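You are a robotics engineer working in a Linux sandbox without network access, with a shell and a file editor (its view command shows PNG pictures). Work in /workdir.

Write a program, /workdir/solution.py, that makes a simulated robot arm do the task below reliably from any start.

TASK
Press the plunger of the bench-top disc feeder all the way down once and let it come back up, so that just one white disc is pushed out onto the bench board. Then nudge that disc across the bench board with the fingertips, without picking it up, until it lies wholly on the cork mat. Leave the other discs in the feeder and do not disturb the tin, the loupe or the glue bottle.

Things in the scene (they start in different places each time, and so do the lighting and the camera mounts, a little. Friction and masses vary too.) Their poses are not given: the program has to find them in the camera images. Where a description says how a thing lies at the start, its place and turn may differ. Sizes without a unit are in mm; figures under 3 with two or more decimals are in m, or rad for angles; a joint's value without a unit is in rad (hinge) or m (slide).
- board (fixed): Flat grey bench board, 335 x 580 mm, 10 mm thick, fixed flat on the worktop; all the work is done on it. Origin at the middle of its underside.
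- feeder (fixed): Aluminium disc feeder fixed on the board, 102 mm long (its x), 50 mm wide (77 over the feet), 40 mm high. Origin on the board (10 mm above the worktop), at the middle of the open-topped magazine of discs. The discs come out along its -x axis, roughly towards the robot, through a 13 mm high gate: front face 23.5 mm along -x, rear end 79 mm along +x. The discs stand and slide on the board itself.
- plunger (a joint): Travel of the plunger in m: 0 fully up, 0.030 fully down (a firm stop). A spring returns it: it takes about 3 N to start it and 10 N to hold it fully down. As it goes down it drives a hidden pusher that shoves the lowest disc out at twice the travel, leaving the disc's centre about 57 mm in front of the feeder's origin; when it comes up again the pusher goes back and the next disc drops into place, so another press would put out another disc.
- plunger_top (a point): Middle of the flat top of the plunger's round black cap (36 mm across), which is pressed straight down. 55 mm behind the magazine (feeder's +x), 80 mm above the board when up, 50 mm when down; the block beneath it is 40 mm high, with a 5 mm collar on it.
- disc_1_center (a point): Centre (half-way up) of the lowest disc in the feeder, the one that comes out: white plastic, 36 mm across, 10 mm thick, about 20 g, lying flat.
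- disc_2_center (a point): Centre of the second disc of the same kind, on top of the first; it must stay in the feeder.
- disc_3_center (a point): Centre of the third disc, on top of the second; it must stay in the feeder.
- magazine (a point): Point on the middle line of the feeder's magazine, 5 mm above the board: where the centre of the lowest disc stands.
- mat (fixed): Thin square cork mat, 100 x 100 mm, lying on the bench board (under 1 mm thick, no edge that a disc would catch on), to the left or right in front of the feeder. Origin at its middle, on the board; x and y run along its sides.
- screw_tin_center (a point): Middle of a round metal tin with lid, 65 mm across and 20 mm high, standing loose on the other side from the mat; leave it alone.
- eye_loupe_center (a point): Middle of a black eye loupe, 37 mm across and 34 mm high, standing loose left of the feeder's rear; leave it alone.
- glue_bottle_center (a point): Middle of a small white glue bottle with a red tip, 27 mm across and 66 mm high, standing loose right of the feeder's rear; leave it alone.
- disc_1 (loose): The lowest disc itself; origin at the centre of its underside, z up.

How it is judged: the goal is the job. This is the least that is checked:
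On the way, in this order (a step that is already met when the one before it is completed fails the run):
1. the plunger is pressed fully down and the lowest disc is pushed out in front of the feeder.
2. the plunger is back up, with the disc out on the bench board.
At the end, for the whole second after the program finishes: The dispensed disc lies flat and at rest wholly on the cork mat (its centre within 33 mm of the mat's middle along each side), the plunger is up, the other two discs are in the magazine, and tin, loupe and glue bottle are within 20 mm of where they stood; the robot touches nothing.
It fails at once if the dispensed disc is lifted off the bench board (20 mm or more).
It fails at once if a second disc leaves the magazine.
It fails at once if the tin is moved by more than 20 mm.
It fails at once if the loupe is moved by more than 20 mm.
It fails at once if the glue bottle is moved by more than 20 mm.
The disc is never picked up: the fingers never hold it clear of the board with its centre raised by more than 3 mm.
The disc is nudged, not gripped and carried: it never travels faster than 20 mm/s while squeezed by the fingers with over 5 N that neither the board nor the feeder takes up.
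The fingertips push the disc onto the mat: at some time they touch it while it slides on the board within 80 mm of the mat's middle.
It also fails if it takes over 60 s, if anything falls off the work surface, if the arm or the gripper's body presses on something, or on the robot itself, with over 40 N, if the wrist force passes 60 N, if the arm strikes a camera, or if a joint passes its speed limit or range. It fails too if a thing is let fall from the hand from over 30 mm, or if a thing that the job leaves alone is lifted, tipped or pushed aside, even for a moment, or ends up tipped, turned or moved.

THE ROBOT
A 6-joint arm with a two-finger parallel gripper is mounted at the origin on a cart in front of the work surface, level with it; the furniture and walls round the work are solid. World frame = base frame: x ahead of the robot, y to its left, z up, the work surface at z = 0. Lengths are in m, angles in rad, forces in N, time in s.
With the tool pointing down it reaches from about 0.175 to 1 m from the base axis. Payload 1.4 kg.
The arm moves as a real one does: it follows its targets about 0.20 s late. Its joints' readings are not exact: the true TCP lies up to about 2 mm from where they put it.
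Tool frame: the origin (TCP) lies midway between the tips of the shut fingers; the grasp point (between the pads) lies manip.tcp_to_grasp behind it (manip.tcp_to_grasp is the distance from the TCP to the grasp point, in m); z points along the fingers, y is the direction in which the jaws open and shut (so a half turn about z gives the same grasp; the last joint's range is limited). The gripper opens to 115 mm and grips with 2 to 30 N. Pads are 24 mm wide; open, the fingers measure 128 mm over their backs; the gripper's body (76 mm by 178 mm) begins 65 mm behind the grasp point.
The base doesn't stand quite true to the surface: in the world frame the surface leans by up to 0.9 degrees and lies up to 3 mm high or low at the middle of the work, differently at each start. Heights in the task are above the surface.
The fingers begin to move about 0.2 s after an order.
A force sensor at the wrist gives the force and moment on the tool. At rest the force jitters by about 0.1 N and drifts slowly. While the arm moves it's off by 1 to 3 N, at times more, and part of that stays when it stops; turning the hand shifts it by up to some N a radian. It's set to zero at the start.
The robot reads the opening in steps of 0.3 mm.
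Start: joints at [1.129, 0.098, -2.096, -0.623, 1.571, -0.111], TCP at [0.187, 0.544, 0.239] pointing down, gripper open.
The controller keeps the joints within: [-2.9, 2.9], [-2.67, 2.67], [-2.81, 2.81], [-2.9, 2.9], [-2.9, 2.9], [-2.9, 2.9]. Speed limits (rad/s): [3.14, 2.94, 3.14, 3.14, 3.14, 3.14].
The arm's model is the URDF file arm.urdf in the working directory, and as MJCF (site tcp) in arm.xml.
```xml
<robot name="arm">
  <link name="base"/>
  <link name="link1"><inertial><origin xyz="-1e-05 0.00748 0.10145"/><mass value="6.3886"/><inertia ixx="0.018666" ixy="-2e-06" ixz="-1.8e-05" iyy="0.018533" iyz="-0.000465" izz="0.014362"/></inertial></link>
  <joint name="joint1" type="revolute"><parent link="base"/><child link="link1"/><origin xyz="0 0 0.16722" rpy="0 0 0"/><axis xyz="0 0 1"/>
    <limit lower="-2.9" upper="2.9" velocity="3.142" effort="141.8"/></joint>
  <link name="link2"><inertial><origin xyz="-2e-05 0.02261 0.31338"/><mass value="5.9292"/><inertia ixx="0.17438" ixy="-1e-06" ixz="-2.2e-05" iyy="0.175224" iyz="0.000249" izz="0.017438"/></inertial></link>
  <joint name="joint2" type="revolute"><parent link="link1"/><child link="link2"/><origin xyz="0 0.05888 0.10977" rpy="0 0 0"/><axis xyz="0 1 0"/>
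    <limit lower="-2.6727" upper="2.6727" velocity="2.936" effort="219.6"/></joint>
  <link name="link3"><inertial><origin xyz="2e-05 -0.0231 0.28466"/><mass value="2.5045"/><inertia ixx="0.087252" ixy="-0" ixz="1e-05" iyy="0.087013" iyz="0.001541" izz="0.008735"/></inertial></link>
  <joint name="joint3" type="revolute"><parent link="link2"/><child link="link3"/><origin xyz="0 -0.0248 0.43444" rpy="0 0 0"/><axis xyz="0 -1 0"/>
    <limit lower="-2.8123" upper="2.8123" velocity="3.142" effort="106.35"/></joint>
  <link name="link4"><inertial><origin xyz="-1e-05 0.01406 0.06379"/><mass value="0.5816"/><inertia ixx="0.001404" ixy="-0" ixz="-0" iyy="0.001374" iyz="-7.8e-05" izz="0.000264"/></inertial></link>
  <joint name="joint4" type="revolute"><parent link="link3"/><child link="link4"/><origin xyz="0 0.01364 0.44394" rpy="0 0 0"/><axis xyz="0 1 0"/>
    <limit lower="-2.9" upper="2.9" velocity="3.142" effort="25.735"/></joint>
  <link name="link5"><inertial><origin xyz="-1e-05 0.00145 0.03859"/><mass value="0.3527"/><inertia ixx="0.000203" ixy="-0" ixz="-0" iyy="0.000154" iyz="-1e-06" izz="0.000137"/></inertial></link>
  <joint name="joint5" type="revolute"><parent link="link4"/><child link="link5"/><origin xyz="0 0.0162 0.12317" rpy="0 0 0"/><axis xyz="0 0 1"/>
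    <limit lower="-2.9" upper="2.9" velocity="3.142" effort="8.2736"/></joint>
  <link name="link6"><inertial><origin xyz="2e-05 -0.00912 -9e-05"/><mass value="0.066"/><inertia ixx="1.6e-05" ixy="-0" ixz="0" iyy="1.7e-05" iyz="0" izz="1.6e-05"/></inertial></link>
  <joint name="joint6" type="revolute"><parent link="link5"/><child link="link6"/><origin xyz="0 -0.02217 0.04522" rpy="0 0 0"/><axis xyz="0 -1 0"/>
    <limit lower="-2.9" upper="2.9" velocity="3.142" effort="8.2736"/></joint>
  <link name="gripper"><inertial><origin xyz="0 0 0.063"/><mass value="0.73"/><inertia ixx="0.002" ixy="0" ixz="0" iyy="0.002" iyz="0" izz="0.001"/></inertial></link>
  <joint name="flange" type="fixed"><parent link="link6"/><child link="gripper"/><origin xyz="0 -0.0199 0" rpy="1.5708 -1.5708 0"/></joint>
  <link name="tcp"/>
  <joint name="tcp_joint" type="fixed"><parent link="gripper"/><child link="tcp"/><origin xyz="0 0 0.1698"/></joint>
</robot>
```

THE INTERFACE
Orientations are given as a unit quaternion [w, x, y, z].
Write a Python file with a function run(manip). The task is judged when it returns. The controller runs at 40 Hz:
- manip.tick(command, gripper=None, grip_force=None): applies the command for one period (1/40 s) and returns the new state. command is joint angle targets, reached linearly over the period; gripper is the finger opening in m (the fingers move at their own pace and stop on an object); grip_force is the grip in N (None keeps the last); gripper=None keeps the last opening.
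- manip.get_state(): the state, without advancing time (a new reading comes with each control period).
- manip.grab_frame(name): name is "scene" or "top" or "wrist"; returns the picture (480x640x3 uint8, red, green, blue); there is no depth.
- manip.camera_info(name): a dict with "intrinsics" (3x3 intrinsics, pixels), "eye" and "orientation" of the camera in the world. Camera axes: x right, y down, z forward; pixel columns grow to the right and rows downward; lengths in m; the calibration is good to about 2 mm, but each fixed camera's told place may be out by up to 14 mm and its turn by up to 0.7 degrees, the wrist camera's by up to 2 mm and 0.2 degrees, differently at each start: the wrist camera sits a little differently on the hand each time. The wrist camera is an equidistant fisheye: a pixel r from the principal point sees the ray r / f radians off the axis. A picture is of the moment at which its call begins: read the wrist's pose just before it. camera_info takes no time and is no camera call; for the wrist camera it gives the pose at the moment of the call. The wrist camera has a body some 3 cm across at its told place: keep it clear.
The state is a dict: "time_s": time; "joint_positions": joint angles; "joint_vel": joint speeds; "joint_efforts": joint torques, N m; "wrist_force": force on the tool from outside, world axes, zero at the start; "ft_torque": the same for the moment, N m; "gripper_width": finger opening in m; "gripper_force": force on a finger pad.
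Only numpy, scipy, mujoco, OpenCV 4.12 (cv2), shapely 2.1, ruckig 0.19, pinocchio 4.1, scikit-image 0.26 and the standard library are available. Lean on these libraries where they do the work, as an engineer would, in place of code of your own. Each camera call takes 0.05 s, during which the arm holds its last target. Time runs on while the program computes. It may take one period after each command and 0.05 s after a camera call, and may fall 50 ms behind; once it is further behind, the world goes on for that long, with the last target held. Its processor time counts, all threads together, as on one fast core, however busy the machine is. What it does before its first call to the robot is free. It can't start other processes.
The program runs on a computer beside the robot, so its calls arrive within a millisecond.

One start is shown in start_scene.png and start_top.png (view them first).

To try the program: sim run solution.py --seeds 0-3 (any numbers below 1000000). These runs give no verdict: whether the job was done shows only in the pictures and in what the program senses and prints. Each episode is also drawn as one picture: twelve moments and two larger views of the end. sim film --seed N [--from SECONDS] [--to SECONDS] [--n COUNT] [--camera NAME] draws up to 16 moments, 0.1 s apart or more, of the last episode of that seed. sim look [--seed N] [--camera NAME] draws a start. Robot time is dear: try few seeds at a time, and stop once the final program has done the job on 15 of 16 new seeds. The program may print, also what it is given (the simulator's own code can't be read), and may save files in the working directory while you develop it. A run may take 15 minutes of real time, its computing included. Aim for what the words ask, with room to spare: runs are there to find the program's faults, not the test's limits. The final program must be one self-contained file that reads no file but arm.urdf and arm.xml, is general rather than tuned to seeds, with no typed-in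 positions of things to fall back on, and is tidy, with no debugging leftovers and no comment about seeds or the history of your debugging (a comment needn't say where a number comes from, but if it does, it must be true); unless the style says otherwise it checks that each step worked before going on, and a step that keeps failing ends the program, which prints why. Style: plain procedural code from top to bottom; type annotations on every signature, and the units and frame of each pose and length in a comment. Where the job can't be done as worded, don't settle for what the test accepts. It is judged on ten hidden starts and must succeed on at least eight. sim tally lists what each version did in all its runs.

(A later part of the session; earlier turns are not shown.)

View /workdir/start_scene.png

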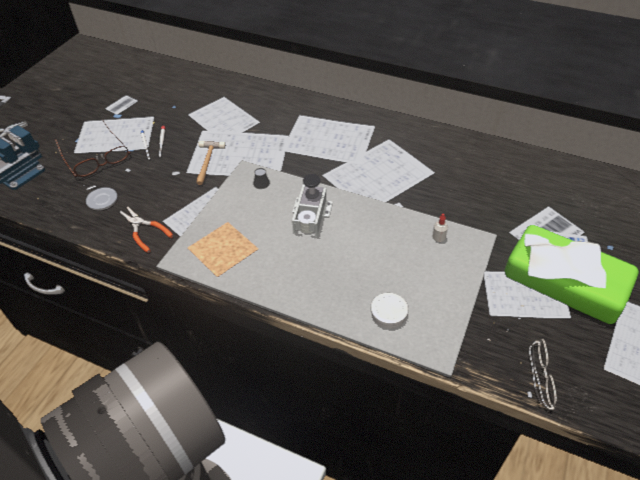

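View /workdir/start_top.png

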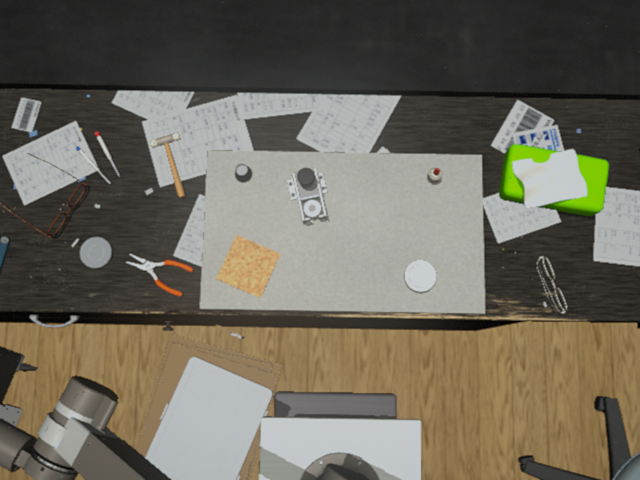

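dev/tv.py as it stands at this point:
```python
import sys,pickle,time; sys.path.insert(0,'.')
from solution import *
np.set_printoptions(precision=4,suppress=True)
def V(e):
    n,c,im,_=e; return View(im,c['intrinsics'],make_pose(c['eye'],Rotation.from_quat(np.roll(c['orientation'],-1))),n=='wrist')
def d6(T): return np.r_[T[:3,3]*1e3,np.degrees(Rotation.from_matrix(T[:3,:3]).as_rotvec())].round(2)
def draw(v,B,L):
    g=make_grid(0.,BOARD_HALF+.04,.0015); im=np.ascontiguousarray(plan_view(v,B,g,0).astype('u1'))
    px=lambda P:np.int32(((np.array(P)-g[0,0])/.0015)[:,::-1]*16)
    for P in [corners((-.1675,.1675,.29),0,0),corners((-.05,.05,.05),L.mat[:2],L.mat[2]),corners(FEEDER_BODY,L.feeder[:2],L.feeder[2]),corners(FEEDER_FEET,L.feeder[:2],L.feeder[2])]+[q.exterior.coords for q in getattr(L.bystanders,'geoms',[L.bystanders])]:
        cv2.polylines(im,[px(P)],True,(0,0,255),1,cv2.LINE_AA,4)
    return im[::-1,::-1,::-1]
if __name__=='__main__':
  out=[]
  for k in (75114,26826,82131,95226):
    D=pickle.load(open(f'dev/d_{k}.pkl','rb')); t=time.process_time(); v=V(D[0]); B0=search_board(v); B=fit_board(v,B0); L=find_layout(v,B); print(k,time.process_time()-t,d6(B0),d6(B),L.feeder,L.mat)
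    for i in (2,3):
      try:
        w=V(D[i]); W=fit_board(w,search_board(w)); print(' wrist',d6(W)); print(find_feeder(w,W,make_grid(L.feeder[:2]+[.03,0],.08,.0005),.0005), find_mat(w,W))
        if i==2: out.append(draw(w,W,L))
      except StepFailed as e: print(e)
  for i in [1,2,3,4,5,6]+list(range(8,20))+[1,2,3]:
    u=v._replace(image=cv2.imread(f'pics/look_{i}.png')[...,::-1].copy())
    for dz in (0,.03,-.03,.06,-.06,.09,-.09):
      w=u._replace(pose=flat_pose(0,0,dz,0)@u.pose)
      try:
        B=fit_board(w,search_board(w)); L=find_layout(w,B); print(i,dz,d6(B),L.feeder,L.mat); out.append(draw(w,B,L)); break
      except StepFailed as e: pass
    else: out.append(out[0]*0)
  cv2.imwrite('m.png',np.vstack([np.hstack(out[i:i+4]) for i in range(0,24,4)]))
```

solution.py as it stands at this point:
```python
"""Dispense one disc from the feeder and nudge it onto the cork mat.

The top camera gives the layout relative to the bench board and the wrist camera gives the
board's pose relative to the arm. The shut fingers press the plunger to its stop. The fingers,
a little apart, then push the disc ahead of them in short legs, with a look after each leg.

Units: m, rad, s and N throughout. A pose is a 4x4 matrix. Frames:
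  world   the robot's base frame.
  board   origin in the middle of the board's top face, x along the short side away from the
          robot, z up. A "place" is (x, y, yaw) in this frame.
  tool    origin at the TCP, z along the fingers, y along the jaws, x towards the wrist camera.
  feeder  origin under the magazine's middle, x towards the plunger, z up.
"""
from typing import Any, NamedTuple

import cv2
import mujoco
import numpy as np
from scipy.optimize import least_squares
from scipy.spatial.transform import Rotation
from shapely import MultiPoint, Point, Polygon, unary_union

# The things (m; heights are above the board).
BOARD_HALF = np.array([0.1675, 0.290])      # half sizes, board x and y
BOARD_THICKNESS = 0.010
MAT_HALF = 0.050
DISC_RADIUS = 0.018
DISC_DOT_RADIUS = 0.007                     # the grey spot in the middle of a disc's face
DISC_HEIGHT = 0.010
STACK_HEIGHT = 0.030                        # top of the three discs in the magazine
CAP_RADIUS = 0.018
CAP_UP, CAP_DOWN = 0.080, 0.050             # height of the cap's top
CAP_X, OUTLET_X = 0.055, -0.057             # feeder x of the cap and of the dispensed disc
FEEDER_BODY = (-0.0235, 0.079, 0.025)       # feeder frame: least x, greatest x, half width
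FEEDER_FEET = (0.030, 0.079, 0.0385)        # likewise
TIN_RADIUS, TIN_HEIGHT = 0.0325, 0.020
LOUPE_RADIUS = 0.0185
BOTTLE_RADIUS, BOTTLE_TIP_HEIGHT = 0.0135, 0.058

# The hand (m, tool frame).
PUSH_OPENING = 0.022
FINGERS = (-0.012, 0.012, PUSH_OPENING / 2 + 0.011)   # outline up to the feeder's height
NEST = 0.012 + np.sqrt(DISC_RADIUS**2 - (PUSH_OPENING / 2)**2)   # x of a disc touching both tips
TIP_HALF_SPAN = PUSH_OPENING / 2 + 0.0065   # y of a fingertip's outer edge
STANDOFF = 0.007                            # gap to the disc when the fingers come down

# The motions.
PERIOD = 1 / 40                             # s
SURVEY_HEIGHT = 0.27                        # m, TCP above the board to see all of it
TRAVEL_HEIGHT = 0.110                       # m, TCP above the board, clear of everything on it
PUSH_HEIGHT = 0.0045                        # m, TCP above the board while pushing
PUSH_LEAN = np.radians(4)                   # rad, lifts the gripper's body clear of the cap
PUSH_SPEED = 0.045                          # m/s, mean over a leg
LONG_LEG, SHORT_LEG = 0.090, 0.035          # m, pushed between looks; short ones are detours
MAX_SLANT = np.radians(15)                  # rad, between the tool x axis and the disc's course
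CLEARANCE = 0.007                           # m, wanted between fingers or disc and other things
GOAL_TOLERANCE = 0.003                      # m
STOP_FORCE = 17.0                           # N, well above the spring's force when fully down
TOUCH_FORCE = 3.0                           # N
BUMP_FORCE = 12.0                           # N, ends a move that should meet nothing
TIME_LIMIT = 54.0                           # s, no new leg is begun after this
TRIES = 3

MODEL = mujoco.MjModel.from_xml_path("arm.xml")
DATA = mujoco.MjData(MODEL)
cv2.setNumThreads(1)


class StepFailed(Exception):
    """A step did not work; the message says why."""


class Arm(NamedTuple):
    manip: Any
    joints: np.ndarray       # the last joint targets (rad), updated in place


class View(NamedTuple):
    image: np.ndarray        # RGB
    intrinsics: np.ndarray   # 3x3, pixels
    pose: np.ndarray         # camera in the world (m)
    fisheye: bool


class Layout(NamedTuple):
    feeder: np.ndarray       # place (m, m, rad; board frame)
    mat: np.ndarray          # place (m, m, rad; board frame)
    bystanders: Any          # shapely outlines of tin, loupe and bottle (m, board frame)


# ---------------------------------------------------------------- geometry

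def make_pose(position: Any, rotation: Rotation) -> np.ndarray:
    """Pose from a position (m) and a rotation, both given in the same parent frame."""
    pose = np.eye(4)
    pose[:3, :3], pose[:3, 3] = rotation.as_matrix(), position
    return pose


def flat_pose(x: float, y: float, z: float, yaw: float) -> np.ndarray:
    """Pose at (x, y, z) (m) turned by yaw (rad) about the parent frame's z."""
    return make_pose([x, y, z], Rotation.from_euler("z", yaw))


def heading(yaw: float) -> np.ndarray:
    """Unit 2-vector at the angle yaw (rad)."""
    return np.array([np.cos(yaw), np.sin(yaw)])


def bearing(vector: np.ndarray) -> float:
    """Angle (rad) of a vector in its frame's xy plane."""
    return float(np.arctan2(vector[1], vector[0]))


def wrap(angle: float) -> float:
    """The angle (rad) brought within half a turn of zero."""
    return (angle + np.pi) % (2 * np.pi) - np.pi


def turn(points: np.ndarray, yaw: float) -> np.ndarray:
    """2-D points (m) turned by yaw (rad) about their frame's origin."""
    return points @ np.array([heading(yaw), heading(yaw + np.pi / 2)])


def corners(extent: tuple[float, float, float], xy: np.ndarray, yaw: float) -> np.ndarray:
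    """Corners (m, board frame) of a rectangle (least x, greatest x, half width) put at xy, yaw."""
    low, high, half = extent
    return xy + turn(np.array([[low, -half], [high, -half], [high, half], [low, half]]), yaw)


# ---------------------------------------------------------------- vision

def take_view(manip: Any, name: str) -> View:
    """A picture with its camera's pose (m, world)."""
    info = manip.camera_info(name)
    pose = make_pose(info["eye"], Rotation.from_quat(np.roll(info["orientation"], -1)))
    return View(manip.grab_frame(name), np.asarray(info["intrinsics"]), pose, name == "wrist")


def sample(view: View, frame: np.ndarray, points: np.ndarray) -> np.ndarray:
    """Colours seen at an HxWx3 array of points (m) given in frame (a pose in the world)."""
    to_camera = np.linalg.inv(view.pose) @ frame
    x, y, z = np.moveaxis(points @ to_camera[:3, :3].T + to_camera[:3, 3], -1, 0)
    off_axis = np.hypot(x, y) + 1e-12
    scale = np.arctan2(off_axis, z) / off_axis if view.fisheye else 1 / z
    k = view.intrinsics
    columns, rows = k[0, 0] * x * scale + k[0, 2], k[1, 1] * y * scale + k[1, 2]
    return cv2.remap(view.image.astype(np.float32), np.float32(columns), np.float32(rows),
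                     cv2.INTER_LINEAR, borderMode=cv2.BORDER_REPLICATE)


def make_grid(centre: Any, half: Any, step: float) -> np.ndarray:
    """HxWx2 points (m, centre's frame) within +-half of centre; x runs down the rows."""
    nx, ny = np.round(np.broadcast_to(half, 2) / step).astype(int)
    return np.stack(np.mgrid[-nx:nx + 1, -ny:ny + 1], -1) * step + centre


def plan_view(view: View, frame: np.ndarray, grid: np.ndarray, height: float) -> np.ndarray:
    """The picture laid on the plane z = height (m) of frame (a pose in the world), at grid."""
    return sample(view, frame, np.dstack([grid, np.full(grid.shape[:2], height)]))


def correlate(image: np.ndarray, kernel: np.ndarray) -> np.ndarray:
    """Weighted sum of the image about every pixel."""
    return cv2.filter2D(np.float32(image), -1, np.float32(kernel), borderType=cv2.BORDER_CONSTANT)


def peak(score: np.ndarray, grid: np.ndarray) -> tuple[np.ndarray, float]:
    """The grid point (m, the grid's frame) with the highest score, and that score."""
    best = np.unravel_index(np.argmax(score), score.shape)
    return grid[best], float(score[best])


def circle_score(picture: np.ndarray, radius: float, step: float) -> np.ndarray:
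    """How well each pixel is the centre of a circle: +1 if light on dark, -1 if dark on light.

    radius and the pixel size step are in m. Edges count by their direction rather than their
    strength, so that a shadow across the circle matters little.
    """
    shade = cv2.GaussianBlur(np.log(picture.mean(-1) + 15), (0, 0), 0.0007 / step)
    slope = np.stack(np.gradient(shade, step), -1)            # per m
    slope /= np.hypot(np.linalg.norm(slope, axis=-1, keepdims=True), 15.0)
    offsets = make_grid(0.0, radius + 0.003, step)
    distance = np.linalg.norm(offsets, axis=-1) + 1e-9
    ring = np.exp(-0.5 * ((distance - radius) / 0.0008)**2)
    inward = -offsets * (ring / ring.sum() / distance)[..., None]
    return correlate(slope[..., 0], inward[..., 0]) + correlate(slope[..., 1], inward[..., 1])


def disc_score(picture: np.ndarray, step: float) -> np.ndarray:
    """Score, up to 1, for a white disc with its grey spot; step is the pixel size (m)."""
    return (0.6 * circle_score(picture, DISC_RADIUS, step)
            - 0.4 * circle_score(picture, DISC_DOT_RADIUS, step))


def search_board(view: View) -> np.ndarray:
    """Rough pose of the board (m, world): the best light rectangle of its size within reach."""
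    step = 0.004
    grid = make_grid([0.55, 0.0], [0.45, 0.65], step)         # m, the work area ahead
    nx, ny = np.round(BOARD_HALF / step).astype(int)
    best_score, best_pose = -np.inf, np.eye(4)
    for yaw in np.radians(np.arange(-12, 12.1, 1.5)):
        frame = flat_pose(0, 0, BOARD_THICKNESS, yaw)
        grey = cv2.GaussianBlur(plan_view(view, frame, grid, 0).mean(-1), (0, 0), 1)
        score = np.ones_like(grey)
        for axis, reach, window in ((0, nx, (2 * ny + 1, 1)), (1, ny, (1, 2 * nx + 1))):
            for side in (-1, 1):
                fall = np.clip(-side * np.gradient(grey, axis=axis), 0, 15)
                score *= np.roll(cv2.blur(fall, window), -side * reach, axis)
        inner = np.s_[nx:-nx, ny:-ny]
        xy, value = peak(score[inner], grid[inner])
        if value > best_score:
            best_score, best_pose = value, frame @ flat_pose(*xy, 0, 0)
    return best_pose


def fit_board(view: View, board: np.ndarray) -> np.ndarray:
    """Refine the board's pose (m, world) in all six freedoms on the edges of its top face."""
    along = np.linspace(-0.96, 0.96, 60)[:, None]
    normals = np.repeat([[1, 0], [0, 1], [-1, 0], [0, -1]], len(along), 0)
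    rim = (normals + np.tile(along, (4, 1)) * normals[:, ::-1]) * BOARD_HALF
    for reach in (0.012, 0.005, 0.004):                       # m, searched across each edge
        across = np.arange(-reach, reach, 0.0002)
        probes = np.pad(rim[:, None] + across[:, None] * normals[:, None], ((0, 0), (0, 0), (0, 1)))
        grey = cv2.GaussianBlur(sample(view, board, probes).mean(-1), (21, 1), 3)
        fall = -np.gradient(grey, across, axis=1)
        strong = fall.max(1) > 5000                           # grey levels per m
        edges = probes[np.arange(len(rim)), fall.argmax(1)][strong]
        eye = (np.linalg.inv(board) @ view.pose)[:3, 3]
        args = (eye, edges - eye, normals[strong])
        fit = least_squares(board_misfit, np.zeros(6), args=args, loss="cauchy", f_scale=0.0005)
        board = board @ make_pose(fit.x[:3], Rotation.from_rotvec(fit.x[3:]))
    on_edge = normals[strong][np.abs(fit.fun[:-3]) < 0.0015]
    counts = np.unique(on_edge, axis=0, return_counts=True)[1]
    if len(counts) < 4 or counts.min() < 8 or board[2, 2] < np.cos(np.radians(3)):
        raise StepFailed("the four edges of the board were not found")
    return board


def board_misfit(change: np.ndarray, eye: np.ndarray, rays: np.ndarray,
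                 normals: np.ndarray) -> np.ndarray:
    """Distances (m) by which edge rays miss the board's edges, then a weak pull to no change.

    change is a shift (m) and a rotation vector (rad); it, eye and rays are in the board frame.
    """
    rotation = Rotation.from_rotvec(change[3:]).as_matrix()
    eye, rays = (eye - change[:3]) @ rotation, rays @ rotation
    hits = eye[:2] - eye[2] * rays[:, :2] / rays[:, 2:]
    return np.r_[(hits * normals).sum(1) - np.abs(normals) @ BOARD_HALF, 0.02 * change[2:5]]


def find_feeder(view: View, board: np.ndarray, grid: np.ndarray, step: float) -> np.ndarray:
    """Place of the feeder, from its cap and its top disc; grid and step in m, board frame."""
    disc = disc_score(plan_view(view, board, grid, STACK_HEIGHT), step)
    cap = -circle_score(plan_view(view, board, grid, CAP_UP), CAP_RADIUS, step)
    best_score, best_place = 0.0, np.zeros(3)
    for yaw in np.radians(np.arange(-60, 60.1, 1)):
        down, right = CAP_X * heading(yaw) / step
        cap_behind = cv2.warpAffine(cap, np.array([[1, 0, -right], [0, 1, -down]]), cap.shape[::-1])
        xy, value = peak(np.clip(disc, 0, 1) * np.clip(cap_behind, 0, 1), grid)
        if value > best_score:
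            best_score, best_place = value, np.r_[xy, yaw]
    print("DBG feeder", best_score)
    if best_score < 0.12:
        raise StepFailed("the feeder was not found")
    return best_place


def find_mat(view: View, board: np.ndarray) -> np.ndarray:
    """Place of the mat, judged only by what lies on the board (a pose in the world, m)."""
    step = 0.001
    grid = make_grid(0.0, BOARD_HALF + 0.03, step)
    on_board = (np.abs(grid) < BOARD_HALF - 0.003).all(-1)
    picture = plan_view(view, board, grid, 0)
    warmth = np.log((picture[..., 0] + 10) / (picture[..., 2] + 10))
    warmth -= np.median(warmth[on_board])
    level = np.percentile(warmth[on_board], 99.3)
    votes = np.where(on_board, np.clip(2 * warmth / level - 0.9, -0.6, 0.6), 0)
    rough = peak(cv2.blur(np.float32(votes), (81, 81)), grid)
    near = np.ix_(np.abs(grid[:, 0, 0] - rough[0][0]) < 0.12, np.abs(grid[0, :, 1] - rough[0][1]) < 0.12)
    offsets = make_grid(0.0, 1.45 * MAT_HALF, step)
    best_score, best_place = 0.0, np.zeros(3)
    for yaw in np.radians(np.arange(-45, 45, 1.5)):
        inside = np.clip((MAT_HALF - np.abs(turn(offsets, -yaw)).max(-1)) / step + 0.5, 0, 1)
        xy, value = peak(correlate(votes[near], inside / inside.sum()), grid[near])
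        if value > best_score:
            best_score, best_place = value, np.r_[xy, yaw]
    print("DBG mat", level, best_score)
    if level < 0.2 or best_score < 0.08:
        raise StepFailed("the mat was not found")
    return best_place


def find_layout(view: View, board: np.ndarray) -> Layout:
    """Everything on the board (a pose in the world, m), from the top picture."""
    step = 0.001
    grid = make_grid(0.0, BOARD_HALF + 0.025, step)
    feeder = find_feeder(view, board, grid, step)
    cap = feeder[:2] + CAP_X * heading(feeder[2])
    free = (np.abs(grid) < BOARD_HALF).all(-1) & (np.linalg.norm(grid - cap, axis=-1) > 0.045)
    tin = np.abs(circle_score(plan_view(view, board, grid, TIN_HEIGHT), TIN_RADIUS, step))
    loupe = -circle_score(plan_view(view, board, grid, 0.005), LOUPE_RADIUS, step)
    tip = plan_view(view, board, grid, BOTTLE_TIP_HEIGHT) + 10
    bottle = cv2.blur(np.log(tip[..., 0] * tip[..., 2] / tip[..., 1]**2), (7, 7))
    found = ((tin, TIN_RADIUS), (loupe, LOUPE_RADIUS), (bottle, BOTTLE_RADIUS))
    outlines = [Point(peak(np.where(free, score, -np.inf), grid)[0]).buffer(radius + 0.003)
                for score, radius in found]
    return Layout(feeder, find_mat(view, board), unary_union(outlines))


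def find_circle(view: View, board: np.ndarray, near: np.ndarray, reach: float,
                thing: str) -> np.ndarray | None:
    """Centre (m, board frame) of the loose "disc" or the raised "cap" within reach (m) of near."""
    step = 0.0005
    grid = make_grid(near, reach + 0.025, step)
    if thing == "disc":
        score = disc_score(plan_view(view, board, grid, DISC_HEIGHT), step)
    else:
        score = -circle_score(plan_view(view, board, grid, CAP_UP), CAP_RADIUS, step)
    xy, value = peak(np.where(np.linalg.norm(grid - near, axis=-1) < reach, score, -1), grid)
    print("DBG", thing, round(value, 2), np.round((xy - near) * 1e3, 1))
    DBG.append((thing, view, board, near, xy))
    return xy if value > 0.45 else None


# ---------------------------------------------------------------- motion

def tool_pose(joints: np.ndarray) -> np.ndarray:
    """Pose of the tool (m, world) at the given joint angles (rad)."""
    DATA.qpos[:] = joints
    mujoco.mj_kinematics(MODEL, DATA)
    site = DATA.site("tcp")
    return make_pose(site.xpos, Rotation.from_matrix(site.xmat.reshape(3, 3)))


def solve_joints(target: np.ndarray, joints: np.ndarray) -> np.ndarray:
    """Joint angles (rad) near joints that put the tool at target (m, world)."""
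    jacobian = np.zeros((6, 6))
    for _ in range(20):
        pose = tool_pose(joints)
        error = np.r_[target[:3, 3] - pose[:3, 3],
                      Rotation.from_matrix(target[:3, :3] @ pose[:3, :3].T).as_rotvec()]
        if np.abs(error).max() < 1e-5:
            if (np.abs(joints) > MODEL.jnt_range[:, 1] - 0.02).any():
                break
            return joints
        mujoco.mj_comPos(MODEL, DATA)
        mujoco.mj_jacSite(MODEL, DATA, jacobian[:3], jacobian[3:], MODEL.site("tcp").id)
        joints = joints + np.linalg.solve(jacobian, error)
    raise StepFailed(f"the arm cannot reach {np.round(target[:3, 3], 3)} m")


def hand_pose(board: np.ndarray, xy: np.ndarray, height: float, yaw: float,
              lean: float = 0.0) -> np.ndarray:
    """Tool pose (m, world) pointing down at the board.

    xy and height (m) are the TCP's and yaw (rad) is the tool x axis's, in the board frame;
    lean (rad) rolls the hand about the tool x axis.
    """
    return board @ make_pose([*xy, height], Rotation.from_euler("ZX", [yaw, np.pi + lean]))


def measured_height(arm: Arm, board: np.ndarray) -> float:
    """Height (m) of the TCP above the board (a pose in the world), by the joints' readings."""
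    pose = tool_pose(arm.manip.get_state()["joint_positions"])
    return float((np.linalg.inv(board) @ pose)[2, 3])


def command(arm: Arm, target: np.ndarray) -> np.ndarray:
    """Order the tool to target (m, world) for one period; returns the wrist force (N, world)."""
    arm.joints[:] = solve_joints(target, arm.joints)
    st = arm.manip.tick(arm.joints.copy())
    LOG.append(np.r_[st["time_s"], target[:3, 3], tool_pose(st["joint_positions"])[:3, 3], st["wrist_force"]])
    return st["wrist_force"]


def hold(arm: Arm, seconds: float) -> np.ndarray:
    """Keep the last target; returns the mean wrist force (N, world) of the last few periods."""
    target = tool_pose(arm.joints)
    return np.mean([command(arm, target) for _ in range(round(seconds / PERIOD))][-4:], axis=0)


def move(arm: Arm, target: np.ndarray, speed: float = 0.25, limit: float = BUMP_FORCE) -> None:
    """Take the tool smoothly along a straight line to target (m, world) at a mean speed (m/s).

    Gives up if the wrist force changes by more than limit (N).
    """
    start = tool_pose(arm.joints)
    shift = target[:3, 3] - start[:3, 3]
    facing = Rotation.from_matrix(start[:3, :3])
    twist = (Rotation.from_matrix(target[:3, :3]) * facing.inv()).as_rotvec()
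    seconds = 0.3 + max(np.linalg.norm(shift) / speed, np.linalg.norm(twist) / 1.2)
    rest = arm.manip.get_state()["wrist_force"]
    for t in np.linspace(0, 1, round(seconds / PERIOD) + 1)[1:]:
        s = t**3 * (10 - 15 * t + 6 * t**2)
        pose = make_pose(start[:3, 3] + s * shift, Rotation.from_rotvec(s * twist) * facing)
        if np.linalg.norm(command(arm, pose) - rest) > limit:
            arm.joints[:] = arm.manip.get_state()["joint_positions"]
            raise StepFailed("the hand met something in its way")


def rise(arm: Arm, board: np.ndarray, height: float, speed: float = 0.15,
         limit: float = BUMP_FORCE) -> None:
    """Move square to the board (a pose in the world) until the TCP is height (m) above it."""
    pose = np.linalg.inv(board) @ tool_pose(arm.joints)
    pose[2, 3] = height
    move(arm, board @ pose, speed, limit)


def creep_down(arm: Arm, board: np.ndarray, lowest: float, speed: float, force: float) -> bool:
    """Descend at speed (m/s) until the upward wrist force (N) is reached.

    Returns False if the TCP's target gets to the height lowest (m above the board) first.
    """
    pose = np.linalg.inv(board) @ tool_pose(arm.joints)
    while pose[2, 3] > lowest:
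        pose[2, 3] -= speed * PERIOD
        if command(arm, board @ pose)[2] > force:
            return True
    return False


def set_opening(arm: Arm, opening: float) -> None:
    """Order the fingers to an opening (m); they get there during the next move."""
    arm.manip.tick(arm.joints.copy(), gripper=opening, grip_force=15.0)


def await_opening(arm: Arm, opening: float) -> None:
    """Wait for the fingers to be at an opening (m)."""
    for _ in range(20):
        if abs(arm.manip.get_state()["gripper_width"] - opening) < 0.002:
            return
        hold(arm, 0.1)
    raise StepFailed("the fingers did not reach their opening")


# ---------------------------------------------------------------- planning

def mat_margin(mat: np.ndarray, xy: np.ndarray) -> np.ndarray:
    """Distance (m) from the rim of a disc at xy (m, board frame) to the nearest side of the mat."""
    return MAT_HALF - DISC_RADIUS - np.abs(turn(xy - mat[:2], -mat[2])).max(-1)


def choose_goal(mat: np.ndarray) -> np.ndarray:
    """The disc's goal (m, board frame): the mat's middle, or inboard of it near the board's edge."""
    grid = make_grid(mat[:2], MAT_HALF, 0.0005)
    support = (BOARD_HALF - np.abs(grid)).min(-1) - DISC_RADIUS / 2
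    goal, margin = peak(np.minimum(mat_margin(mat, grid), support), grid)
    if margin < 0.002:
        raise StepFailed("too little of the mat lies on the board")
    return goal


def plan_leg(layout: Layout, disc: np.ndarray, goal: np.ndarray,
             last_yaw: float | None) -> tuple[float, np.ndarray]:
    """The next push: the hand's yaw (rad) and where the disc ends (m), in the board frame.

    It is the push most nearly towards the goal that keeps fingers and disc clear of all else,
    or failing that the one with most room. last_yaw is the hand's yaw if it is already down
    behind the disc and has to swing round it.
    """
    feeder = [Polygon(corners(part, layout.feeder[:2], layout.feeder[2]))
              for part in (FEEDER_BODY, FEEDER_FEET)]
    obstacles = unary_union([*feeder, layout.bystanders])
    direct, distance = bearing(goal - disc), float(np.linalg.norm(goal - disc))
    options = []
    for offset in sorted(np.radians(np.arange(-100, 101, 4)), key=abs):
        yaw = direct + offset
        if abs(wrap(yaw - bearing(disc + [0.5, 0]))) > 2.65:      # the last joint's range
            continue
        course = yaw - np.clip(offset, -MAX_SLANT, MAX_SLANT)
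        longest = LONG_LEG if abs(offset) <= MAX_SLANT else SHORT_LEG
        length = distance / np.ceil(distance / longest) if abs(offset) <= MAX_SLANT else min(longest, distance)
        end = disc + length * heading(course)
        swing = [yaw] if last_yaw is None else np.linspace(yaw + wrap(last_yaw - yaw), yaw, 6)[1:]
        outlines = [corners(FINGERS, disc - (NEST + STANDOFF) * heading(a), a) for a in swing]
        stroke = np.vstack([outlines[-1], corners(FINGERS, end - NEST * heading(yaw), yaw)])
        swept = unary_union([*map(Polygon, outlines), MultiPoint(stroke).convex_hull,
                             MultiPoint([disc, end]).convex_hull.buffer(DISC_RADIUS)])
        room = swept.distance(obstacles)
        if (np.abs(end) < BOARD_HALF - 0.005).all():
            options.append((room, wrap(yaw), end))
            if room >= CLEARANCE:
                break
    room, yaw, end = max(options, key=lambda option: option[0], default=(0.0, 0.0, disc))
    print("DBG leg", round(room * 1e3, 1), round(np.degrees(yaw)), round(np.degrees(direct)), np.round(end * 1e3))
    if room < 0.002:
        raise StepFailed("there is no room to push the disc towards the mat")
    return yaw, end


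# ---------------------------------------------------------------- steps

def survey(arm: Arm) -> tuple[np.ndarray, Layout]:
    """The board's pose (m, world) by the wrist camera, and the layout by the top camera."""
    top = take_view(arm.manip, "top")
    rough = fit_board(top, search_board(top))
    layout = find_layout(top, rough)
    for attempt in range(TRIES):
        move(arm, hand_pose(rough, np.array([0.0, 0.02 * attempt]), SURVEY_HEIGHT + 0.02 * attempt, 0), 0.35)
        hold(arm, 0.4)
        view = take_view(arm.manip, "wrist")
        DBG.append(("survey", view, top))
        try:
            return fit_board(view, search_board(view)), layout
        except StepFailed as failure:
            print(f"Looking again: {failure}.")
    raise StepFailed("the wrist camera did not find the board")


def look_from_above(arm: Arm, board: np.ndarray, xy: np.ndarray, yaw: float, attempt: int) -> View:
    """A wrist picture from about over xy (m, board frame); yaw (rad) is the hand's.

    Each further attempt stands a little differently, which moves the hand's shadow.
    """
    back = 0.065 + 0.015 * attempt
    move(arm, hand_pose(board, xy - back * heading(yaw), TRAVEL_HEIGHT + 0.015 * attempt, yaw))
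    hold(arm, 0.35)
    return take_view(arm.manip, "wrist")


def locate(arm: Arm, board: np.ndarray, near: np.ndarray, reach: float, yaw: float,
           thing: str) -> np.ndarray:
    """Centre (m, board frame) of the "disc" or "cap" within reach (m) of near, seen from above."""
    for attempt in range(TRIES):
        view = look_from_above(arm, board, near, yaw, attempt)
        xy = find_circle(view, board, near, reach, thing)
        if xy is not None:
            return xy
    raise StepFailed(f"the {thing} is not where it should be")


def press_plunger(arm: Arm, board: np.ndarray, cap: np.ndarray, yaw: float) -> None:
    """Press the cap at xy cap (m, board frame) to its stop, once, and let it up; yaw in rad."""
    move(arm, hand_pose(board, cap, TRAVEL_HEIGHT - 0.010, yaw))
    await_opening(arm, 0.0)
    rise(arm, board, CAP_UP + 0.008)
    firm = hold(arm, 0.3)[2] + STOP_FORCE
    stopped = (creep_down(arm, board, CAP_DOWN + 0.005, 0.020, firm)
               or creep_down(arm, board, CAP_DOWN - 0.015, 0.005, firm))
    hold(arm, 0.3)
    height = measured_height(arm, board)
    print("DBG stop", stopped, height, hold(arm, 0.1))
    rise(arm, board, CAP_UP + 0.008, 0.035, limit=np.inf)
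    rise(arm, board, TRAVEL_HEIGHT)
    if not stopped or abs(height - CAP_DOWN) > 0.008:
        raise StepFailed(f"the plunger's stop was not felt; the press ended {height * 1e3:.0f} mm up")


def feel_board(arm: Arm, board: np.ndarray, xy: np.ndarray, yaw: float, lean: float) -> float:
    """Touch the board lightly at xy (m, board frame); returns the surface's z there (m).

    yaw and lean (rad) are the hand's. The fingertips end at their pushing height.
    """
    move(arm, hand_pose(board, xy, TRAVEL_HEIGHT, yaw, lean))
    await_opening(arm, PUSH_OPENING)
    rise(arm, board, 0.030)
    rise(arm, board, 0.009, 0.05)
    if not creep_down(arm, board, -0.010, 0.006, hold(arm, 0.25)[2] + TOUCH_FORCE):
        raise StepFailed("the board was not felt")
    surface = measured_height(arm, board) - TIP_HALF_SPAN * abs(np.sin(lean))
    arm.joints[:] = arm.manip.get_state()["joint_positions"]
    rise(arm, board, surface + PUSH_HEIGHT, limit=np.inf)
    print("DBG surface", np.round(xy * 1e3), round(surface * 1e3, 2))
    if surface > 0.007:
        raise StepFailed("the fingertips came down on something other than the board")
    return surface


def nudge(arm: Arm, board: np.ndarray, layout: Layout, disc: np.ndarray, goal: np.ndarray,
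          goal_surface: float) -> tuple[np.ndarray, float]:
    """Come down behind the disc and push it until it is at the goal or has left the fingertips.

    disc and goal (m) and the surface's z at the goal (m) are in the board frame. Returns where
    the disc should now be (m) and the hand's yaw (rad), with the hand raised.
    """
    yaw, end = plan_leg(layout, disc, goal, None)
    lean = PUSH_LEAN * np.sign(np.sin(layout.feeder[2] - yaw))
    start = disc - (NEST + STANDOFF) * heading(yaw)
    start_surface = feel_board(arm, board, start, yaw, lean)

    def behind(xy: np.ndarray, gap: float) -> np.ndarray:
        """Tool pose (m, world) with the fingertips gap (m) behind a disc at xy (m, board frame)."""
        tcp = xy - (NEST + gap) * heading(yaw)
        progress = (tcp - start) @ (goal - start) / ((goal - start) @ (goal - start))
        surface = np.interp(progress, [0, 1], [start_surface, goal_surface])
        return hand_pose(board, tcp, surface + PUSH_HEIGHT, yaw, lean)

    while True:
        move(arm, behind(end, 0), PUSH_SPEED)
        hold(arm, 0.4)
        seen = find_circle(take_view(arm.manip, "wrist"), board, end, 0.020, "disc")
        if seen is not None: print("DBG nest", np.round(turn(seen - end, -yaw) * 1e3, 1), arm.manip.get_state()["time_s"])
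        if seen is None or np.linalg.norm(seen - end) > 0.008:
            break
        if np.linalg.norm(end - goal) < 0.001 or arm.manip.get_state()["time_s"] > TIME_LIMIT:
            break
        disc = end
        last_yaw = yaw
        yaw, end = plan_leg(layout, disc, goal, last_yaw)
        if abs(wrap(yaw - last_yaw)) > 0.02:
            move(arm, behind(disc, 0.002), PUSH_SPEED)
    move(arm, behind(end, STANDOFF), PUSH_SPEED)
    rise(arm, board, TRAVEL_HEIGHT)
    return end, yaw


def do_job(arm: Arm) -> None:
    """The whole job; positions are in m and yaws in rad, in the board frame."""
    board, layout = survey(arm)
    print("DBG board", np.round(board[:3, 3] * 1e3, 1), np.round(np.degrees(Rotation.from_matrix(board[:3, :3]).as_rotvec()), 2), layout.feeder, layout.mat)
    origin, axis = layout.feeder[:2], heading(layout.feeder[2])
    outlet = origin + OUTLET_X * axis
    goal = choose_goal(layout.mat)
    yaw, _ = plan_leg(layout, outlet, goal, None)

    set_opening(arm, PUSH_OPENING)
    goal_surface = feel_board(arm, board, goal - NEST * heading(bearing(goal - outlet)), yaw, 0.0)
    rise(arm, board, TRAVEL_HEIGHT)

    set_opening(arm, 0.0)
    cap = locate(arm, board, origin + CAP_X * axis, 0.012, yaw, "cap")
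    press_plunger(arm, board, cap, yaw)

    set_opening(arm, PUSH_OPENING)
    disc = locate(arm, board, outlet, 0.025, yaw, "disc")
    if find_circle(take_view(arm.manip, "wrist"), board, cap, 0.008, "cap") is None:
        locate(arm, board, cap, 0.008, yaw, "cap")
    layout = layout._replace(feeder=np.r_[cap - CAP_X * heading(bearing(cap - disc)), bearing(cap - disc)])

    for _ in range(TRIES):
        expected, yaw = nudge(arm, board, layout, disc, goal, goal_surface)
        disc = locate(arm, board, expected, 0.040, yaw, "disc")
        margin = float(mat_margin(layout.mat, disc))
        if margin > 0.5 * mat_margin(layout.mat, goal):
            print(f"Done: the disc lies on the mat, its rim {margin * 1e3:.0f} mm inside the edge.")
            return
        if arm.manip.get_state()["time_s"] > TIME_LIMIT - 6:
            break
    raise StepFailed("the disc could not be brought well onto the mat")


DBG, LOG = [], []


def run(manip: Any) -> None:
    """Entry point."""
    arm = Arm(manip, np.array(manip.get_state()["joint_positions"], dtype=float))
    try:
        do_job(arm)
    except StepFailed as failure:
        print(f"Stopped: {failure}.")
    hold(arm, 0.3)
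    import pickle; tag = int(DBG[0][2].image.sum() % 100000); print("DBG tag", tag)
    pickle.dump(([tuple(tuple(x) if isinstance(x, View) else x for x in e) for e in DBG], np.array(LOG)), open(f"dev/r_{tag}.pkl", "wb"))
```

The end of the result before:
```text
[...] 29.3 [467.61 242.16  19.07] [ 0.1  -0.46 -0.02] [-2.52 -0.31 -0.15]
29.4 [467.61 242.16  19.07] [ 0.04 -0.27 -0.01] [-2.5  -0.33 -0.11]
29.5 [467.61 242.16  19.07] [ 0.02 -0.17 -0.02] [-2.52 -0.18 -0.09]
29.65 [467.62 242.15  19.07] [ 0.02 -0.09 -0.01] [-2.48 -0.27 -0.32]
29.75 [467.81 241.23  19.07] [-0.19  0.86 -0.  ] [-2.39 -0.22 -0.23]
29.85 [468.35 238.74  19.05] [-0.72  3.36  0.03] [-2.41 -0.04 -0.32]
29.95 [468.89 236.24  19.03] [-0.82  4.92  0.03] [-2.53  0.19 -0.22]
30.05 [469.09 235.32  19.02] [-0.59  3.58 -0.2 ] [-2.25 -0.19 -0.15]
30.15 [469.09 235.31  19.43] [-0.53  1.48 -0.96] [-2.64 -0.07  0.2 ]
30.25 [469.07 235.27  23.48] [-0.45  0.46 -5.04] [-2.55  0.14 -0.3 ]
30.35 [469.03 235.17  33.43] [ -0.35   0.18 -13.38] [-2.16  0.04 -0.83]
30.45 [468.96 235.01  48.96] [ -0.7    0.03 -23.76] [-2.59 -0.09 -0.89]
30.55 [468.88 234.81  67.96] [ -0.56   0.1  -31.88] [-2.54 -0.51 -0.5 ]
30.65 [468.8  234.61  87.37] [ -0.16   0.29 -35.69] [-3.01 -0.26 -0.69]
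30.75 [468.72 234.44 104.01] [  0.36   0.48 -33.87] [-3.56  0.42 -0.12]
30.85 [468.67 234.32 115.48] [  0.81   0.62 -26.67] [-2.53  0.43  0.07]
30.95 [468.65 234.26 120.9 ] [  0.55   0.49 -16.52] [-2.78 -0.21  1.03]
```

```bash
cd /workdir; python - <<'E'
s=open('solution.py').read()
def R(a,b):
    global s
    assert s.count(a)==1,a
    s=s.replace(a,b)
R('''    facing = Rotation.from_matrix(start[:3, :3])
    twist = (Rotation.from_matrix(target[:3, :3]) * facing.inv()).as_rotvec()
''','''    facing, final = ((Rotation.from_matrix(pose[:3, :3]) * DOWN).as_euler("ZYX")
                     for pose in (start, target))
    twist = final - facing
''')
R('''        pose = make_pose(start[:3, 3] + s * shift, Rotation.from_rotvec(s * twist) * facing)
''','''        rotation = Rotation.from_euler("ZYX", facing + s * twist) * DOWN
        pose = make_pose(start[:3, 3] + s * shift, rotation)
''')
R('''MODEL = mujoco''','''DOWN = Rotation.from_euler("x", np.pi)      # the tool pointing down, its x axis ahead
MODEL = mujoco''')
R('''GOAL_TOLERANCE = 0.003                      # m
''','')
R("STOP_FORCE = 17.0 ","STOP_FORCE = 16.0 ")
R("TOUCH_FORCE = 3.0 ","TOUCH_FORCE = 2.5 ")
R("TIME_LIMIT = 54.0 ","TIME_LIMIT = 50.0 ")
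R('''(m, board frame)


# ---------------------------------------------------------------- geometry''','''(m, board frame)
    base: np.ndarray         # xy of the robot's base (m, board frame)


# ---------------------------------------------------------------- geometry''')
R("unary_union(outlines))","unary_union(outlines), np.linalg.inv(board)[:2, 3])")
R('''    goal, margin = peak(np.minimum(mat_margin(mat, grid), support), grid)
    if margin < 0.002:''','''    off_centre = np.linalg.norm(grid - mat[:2], axis=-1)
    goal, _ = peak(np.minimum(mat_margin(mat, grid), support) - 0.05 * off_centre, grid)
    if mat_margin(mat, goal) < 0.002:''')
R('''        yaw = direct + offset
        if abs(wrap(yaw - bearing(disc + [0.5, 0]))) > 2.65:      # the last joint's range
            continue
        course = yaw - np.clip(offset, -MAX_SLANT, MAX_SLANT)
        longest = LONG_LEG if abs(offset) <= MAX_SLANT else SHORT_LEG
        length = distance / np.ceil(distance / longest) if abs(offset) <= MAX_SLANT else min(longest, distance)
        end = disc + length * heading(course)
        swing = [yaw] if last_yaw is None else np.linspace(yaw + wrap(last_yaw - yaw), yaw, 6)[1:]
''','''        yaw = wrap(direct + offset)
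        if max(abs(yaw), abs(yaw - bearing(disc - layout.base))) > MAX_TWIST:
            continue
        if abs(offset) <= MAX_SLANT:
            end = disc + (goal - disc) / max(np.ceil(distance / LONG_LEG), 1)
        else:
            end = disc + min(SHORT_LEG, distance) * heading(yaw - np.sign(offset) * MAX_SLANT)
        swing = [yaw] if last_yaw is None else np.linspace(last_yaw, yaw, 6)[1:]
''')
R("options.append((room, wrap(yaw), end))","options.append((room, yaw, end))")
R("CLEARANCE = 0.007 ","MAX_TWIST = 2.7                             # rad, of the hand; within the last joint's range\nCLEARANCE = 0.007 ")
a=s.index("def press_plunger"); b=s.index("def nudge")
s=s[:a]+'''def press_plunger(arm: Arm, board: np.ndarray, cap: np.ndarray, yaw: float, surface: float) -> None:
    """Press the cap to its stop, once, with the shut fingers, and let it up again.

    The cap's xy (m), the hand's yaw (rad) and the felt surface's z (m) are in the board frame.
    """
    up, down = surface + CAP_UP, surface + CAP_DOWN
    move(arm, hand_pose(board, cap, TRAVEL_HEIGHT, yaw))
    await_opening(arm, 0.0)
    rise(arm, board, up + 0.008)
    firm = hold(arm, 0.3)[2] + STOP_FORCE
    stopped = (creep_down(arm, board, down + 0.005, 0.020, firm)
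               or creep_down(arm, board, down - 0.010, CREEP_SPEED, firm))
    hold(arm, 0.3)
    short = measured_height(arm, board) - down
    print("DBG stop", stopped, round(short * 1e3, 1), hold(arm, 0.1).round(1))
    rise(arm, board, up + 0.008, 0.035, limit=np.inf)
    rise(arm, board, TRAVEL_HEIGHT)
    if not stopped or abs(short) > 0.006:
        raise StepFailed(f"the press ended {short * 1e3:.0f} mm above the plunger's expected stop")


def feel_board(arm: Arm, board: np.ndarray, xy: np.ndarray, yaw: float, lean: float,
               expected: float, doubt: float) -> float:
    """Touch the board lightly at xy and return its z there, which must be expected +- doubt.

    Lengths (m) and the hand's yaw and lean (rad) are in the board frame. The fingertips end at
    their pushing height.
    """
    move(arm, hand_pose(board, xy, TRAVEL_HEIGHT, yaw, lean))
    await_opening(arm, PUSH_OPENING)
    rise(arm, board, 0.030)
    tip_drop = TIP_HALF_SPAN * abs(np.sin(lean))
    rise(arm, board, expected + doubt + tip_drop, 0.05)
    touch = hold(arm, 0.3)[2] + TOUCH_FORCE
    if not creep_down(arm, board, expected - doubt, CREEP_SPEED, touch):
        raise StepFailed("the board was not felt")
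    surface = measured_height(arm, board) - tip_drop
    command(arm, hand_pose(board, xy, surface + tip_drop + 0.002, yaw, lean))
    rise(arm, board, surface + PUSH_HEIGHT, limit=np.inf)
    print("DBG surface", np.round(xy * 1e3), round(surface * 1e3, 2))
    if surface > expected + doubt:
        raise StepFailed("the fingertips came down on something other than the board")
    return surface


'''+s[b:]
R("feel_board(arm, board, start, yaw, lean)","feel_board(arm, board, start, yaw, lean, goal_surface, 0.005)")
R("goal_surface = feel_board(arm, board, goal - NEST * heading(bearing(goal - outlet)), yaw, 0.0)","""last_stand = goal - NEST * heading(bearing(goal - outlet))
    goal_surface = feel_board(arm, board, last_stand, yaw, 0.0, 0.0, 0.012)""")
R("press_plunger(arm, board, cap, yaw)","press_plunger(arm, board, cap, yaw, goal_surface)")
R("LONG_LEG, SHORT_LEG =","CREEP_SPEED = 0.004                         # m/s, when feeling for something hard\nLONG_LEG, SHORT_LEG =")
R("if abs(wrap(yaw - last_yaw)) > 0.02:","if abs(yaw - last_yaw) > 0.02:")
open('solution.py','w').write(s)
E
cat > dev/ts.py <<'E'
import sys; sys.path[:0]=['.','dev']
from tv import *
for k in (75114,26826,82131,95226):
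    D=pickle.load(open(f'dev/d_{k}.pkl','rb'))
    for i in (0,1):
      v=V(D[i])
      try:
        B=fit_board(v,search_board(v)); L=find_layout(v,B); print(k,i,d6(B),L.feeder,L.mat,[np.round(g.centroid.coords[0],3) for g in L.bystanders.geoms])
      except StepFailed as e: print(k,i,e)
E
python dev/ts.py; sim run solution.py --seeds 3,13,14,18
```

```text
DBG feeder 0.8927468657493591
DBG mat 0.62191033 0.5854770541191101
75114 0 [540.74   3.22  17.96   0.89  -0.03  -0.09] [ 0.014  -0.002  -0.2793] [-0.091  -0.167  -0.3142] [array([ 0.069, -0.195]), array([0.126, 0.211]), array([-0.081,  0.233])]
DBG feeder 0.8571454882621765
DBG mat 0.46538037 0.5898343324661255
75114 1 [524.18  12.77   5.37   1.26  -0.16   0.1 ] [ 0.013  -0.002  -0.2793] [-0.09   -0.166  -0.3142] [array([ 0.068, -0.197]), array([0.137, 0.013]), array([-0.081,  0.232])]
DBG feeder 0.7968650460243225
DBG mat 0.61997515 0.32949763536453247
26826 0 [529.81 -11.67  12.53  -0.07  -0.78   0.15] [-0.046   0.027   0.0524] [-0.145   0.258  -0.2094] [array([ 0.124, -0.19 ]), array([-0.084, -0.131]), array([0.095, 0.237])]
26826 1 the four edges of the board were not found
DBG feeder 0.9301228523254395
DBG mat 0.57931364 0.2658289670944214
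82131 0 [527.42  14.63  12.58  -0.31  -0.6    0.54] [-0.041  -0.093   0.2618] [-0.165  -0.242  -0.2094] [array([ 0.082, -0.168]), array([0.111, 0.203]), array([-0.075,  0.222])]
DBG feeder 0.7162747979164124
DBG mat 0.4080444 0.27405133843421936
82131 1 [525.87  14.16  14.17   0.2   -0.51   0.32] [-0.042  -0.093   0.2094] [-0.164  -0.242  -0.2094] [array([ 0.082, -0.17 ]), array([ 0.077, -0.06 ]), array([-0.075,  0.223])]
DBG feeder 0.8261103630065918
DBG mat 0.56888604 0.5857475996017456
95226 0 [516.31   8.97   4.89   0.48   0.46  -0.2 ] [ 0.036  -0.094  -0.0698] [-0.085   0.143  -0.3142] [array([-0.116, -0.219]), array([ 0.117, -0.206]), array([0.101, 0.239])]
DBG feeder 0.7260543704032898
DBG mat 0.43506187 0.5905855894088745
95226 1 [534.32  10.95  13.77   0.72  -0.14   0.44] [ 0.036  -0.093  -0.1047] [-0.084   0.144  -0.3142] [array([-0.115, -0.218]), array([ 0.118, -0.206]), array([0.099, 0.238])]
seed 3: ran (35.98 s, 0.68 s of it while the program computed)
  peaks (forces smoothed over 0.04 s; joint_speed as a share of its limit): {'wrist_N': 31.37, 'joint_speed': 0.4}
  printed:
    DBG feeder 0.7968650460243225
    DBG mat 0.61997515 0.32949763536453247
    DBG board [5.324e+02 2.000e-01 4.700e+00] [ 0.36 -1.   -0.18] [-0.046       0.027       0.05235988] [-0.145       0.258      -0.20943951]
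    DBG leg 9.2 98 98 [-114.  102.]
    DBG surface [-132.  232.] 3.25
    DBG cap 0.91 [-1.5  1.5]
    DBG stop True -0.4 [-18.8   0.1  25. ]
    DBG disc 0.89 [-1.5  0.5]
    DBG cap 0.89 [-0.5 -0.5]
    DBG leg 9.7 98 98 [-115.  102.]
    DBG surface [-100.   -8.] 3.69
    DBG disc 0.8 [ 0.5 -1.5]
    DBG nest [-1.6 -0.3] 27.125
    DBG leg 17.0 98 98 [-125.  180.]
    DBG disc 0.8 [ 0.5 -1.5]
    DBG nest [-1.6 -0.3] 29.625
    DBG leg 90.2 98 98 [-135.  258.]
    DBG disc 0.82 [ 0.5 -1. ]
    DBG nest [-1.1 -0.4] 32.125
    DBG disc 0.91 [0.  0.5]
    Done: the disc lies on the mat, its rim 23 mm inside the edge.
    DBG tag 26826
seed 13: ran (36.98 s, 0.85 s of it while the program computed)
  peaks (forces smoothed over 0.04 s; joint_speed as a share of its limit): {'wrist_N': 26.61, 'joint_speed': 0.51}
  printed:
    DBG feeder 0.7247776985168457
    DBG mat 0.5595288 0.5836178064346313
    DBG board [533.   -1.2   7.3] [ 0.18  0.07 -0.21] [ 0.058       0.103      -0.17453293] [-0.072 -0.114  0.   ]
    DBG leg 7.7 -108 -108 [-23.  37.]
    DBG surface [-64. -89.] 3.15
    DBG cap 0.91 [-2.5  2. ]
    DBG stop True -1.7 [-13.2  -0.1  20.5]
    DBG disc 0.91 [-4.  -1.5]
    DBG cap 0.77 [-0.5 -0.5]
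    DBG leg 8.0 -107 -107 [-25.  36.]
    DBG surface [  8. 143.] 2.65
    DBG disc 0.94 [-1.   1.5]
    DBG nest [-1.1 -1.4] 28.125
    DBG leg 21.3 -107 -107 [-49. -39.]
    DBG disc 0.94 [-1.   1.5]
    DBG nest [-1.1 -1.4] 30.625
    DBG leg 94.2 -107 -107 [ -72. -114.]
    DBG disc 0.93 [-1.   1.5]
    DBG nest [-1.1 -1.4] 33.125
    DBG disc 0.92 [-1.5  0. ]
    Done: the disc lies on the mat, its rim 30 mm inside the edge.
    DBG tag 8998
seed 14: ran (34.38 s, 0.71 s of it while the program computed)
  peaks (forces smoothed over 0.04 s; joint_speed as a share of its limit): {'wrist_N': 30.36, 'joint_speed': 0.38}
  printed:
    DBG feeder 0.9301228523254395
    DBG mat 0.57931364 0.2658289670944214
    DBG board [5.317e+02 2.000e-01 6.900e+00] [-0.19 -0.69 -0.23] [-0.041      -0.093       0.26179939] [-0.165      -0.242      -0.20943951]
    DBG leg 7.4 -84 -112 [-101. -142.]
    DBG surface [-134. -204.] 4.7
    DBG cap 0.91 [-0.5 -1.5]
    DBG stop True -1.6 [-17.4   3.9  24.2]
    DBG disc 0.94 [-2.5  2.5]
    DBG cap 0.9 [-0.5 -1. ]
    DBG leg 8.1 -86 -110 [-105. -140.]
    DBG surface [-101.  -72.] 4.23
    DBG disc 0.95 [-1.   2.5]
    DBG nest [-2.6 -0.8] 25.7833
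    DBG leg 7.9 -105 -113 [-125. -184.]
    DBG disc 0.95 [0.  2.5]
    DBG nest [-2.4 -0.7] 28.2333
    DBG leg 39.7 -113 -113 [-144. -228.]
    DBG disc 0.94 [0.  2.5]
    DBG nest [-2.3 -1. ] 30.5333
    DBG disc 0.93 [-0.5  0.5]
    Done: the disc lies on the mat, its rim 14 mm inside the edge.
    DBG tag 82131
seed 18: ran (35.93 s, 0.81 s of it while the program computed)
  peaks (forces smoothed over 0.04 s; joint_speed as a share of its limit): {'wrist_N': 27.02, 'joint_speed': 0.48}
  printed:
    DBG feeder 0.8171646595001221
    DBG mat 0.59731287 0.5849289894104004
    DBG board [5.311e+02 5.000e-01 1.040e+01] [ 0.05 -0.93 -0.33] [ 0.069      -0.064      -0.26179939] [-0.028       0.11        0.13089969]
    DBG leg 8.8 81 105 [ 10. -14.]
    DBG surface [-21.  85.] 2.14
    DBG cap 0.94 [2. 2.]
    DBG stop True -1.3 [-17.1   2.5  20.7]
    DBG disc 0.96 [1.5 0. ]
    DBG cap 0.75 [-1.  -0.5]
    DBG leg 7.1 85 105 [  9. -15.]
    DBG surface [ 13. -82.] 1.69
    DBG disc 0.93 [ 0.5 -2. ]
    DBG nest [-2.  -0.7] 26.6583
    DBG leg 7.9 103 107 [-9. 48.]
    DBG disc 0.94 [ 1. -2.]
    DBG nest [-2.2 -0.5] 29.4583
    DBG leg 52.3 107 107 [-28. 110.]
    DBG disc 0.93 [ 1. -2.]
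    DBG nest [-2.2 -0.4] 32.0583
    DBG disc 0.94 [ 1.5 -0.5]
    Done: the disc lies on the mat, its rim 31 mm inside the edge.
    DBG tag 28463
seed 3 drawn, picture: /workdir/pics/film_10_3.png
seed 13 drawn, picture: /workdir/pics/film_10_13.png
seed 14 drawn, picture: /workdir/pics/film_10_14.png
seed 18 drawn, picture: /workdir/pics/film_10_18.png
4 run
```

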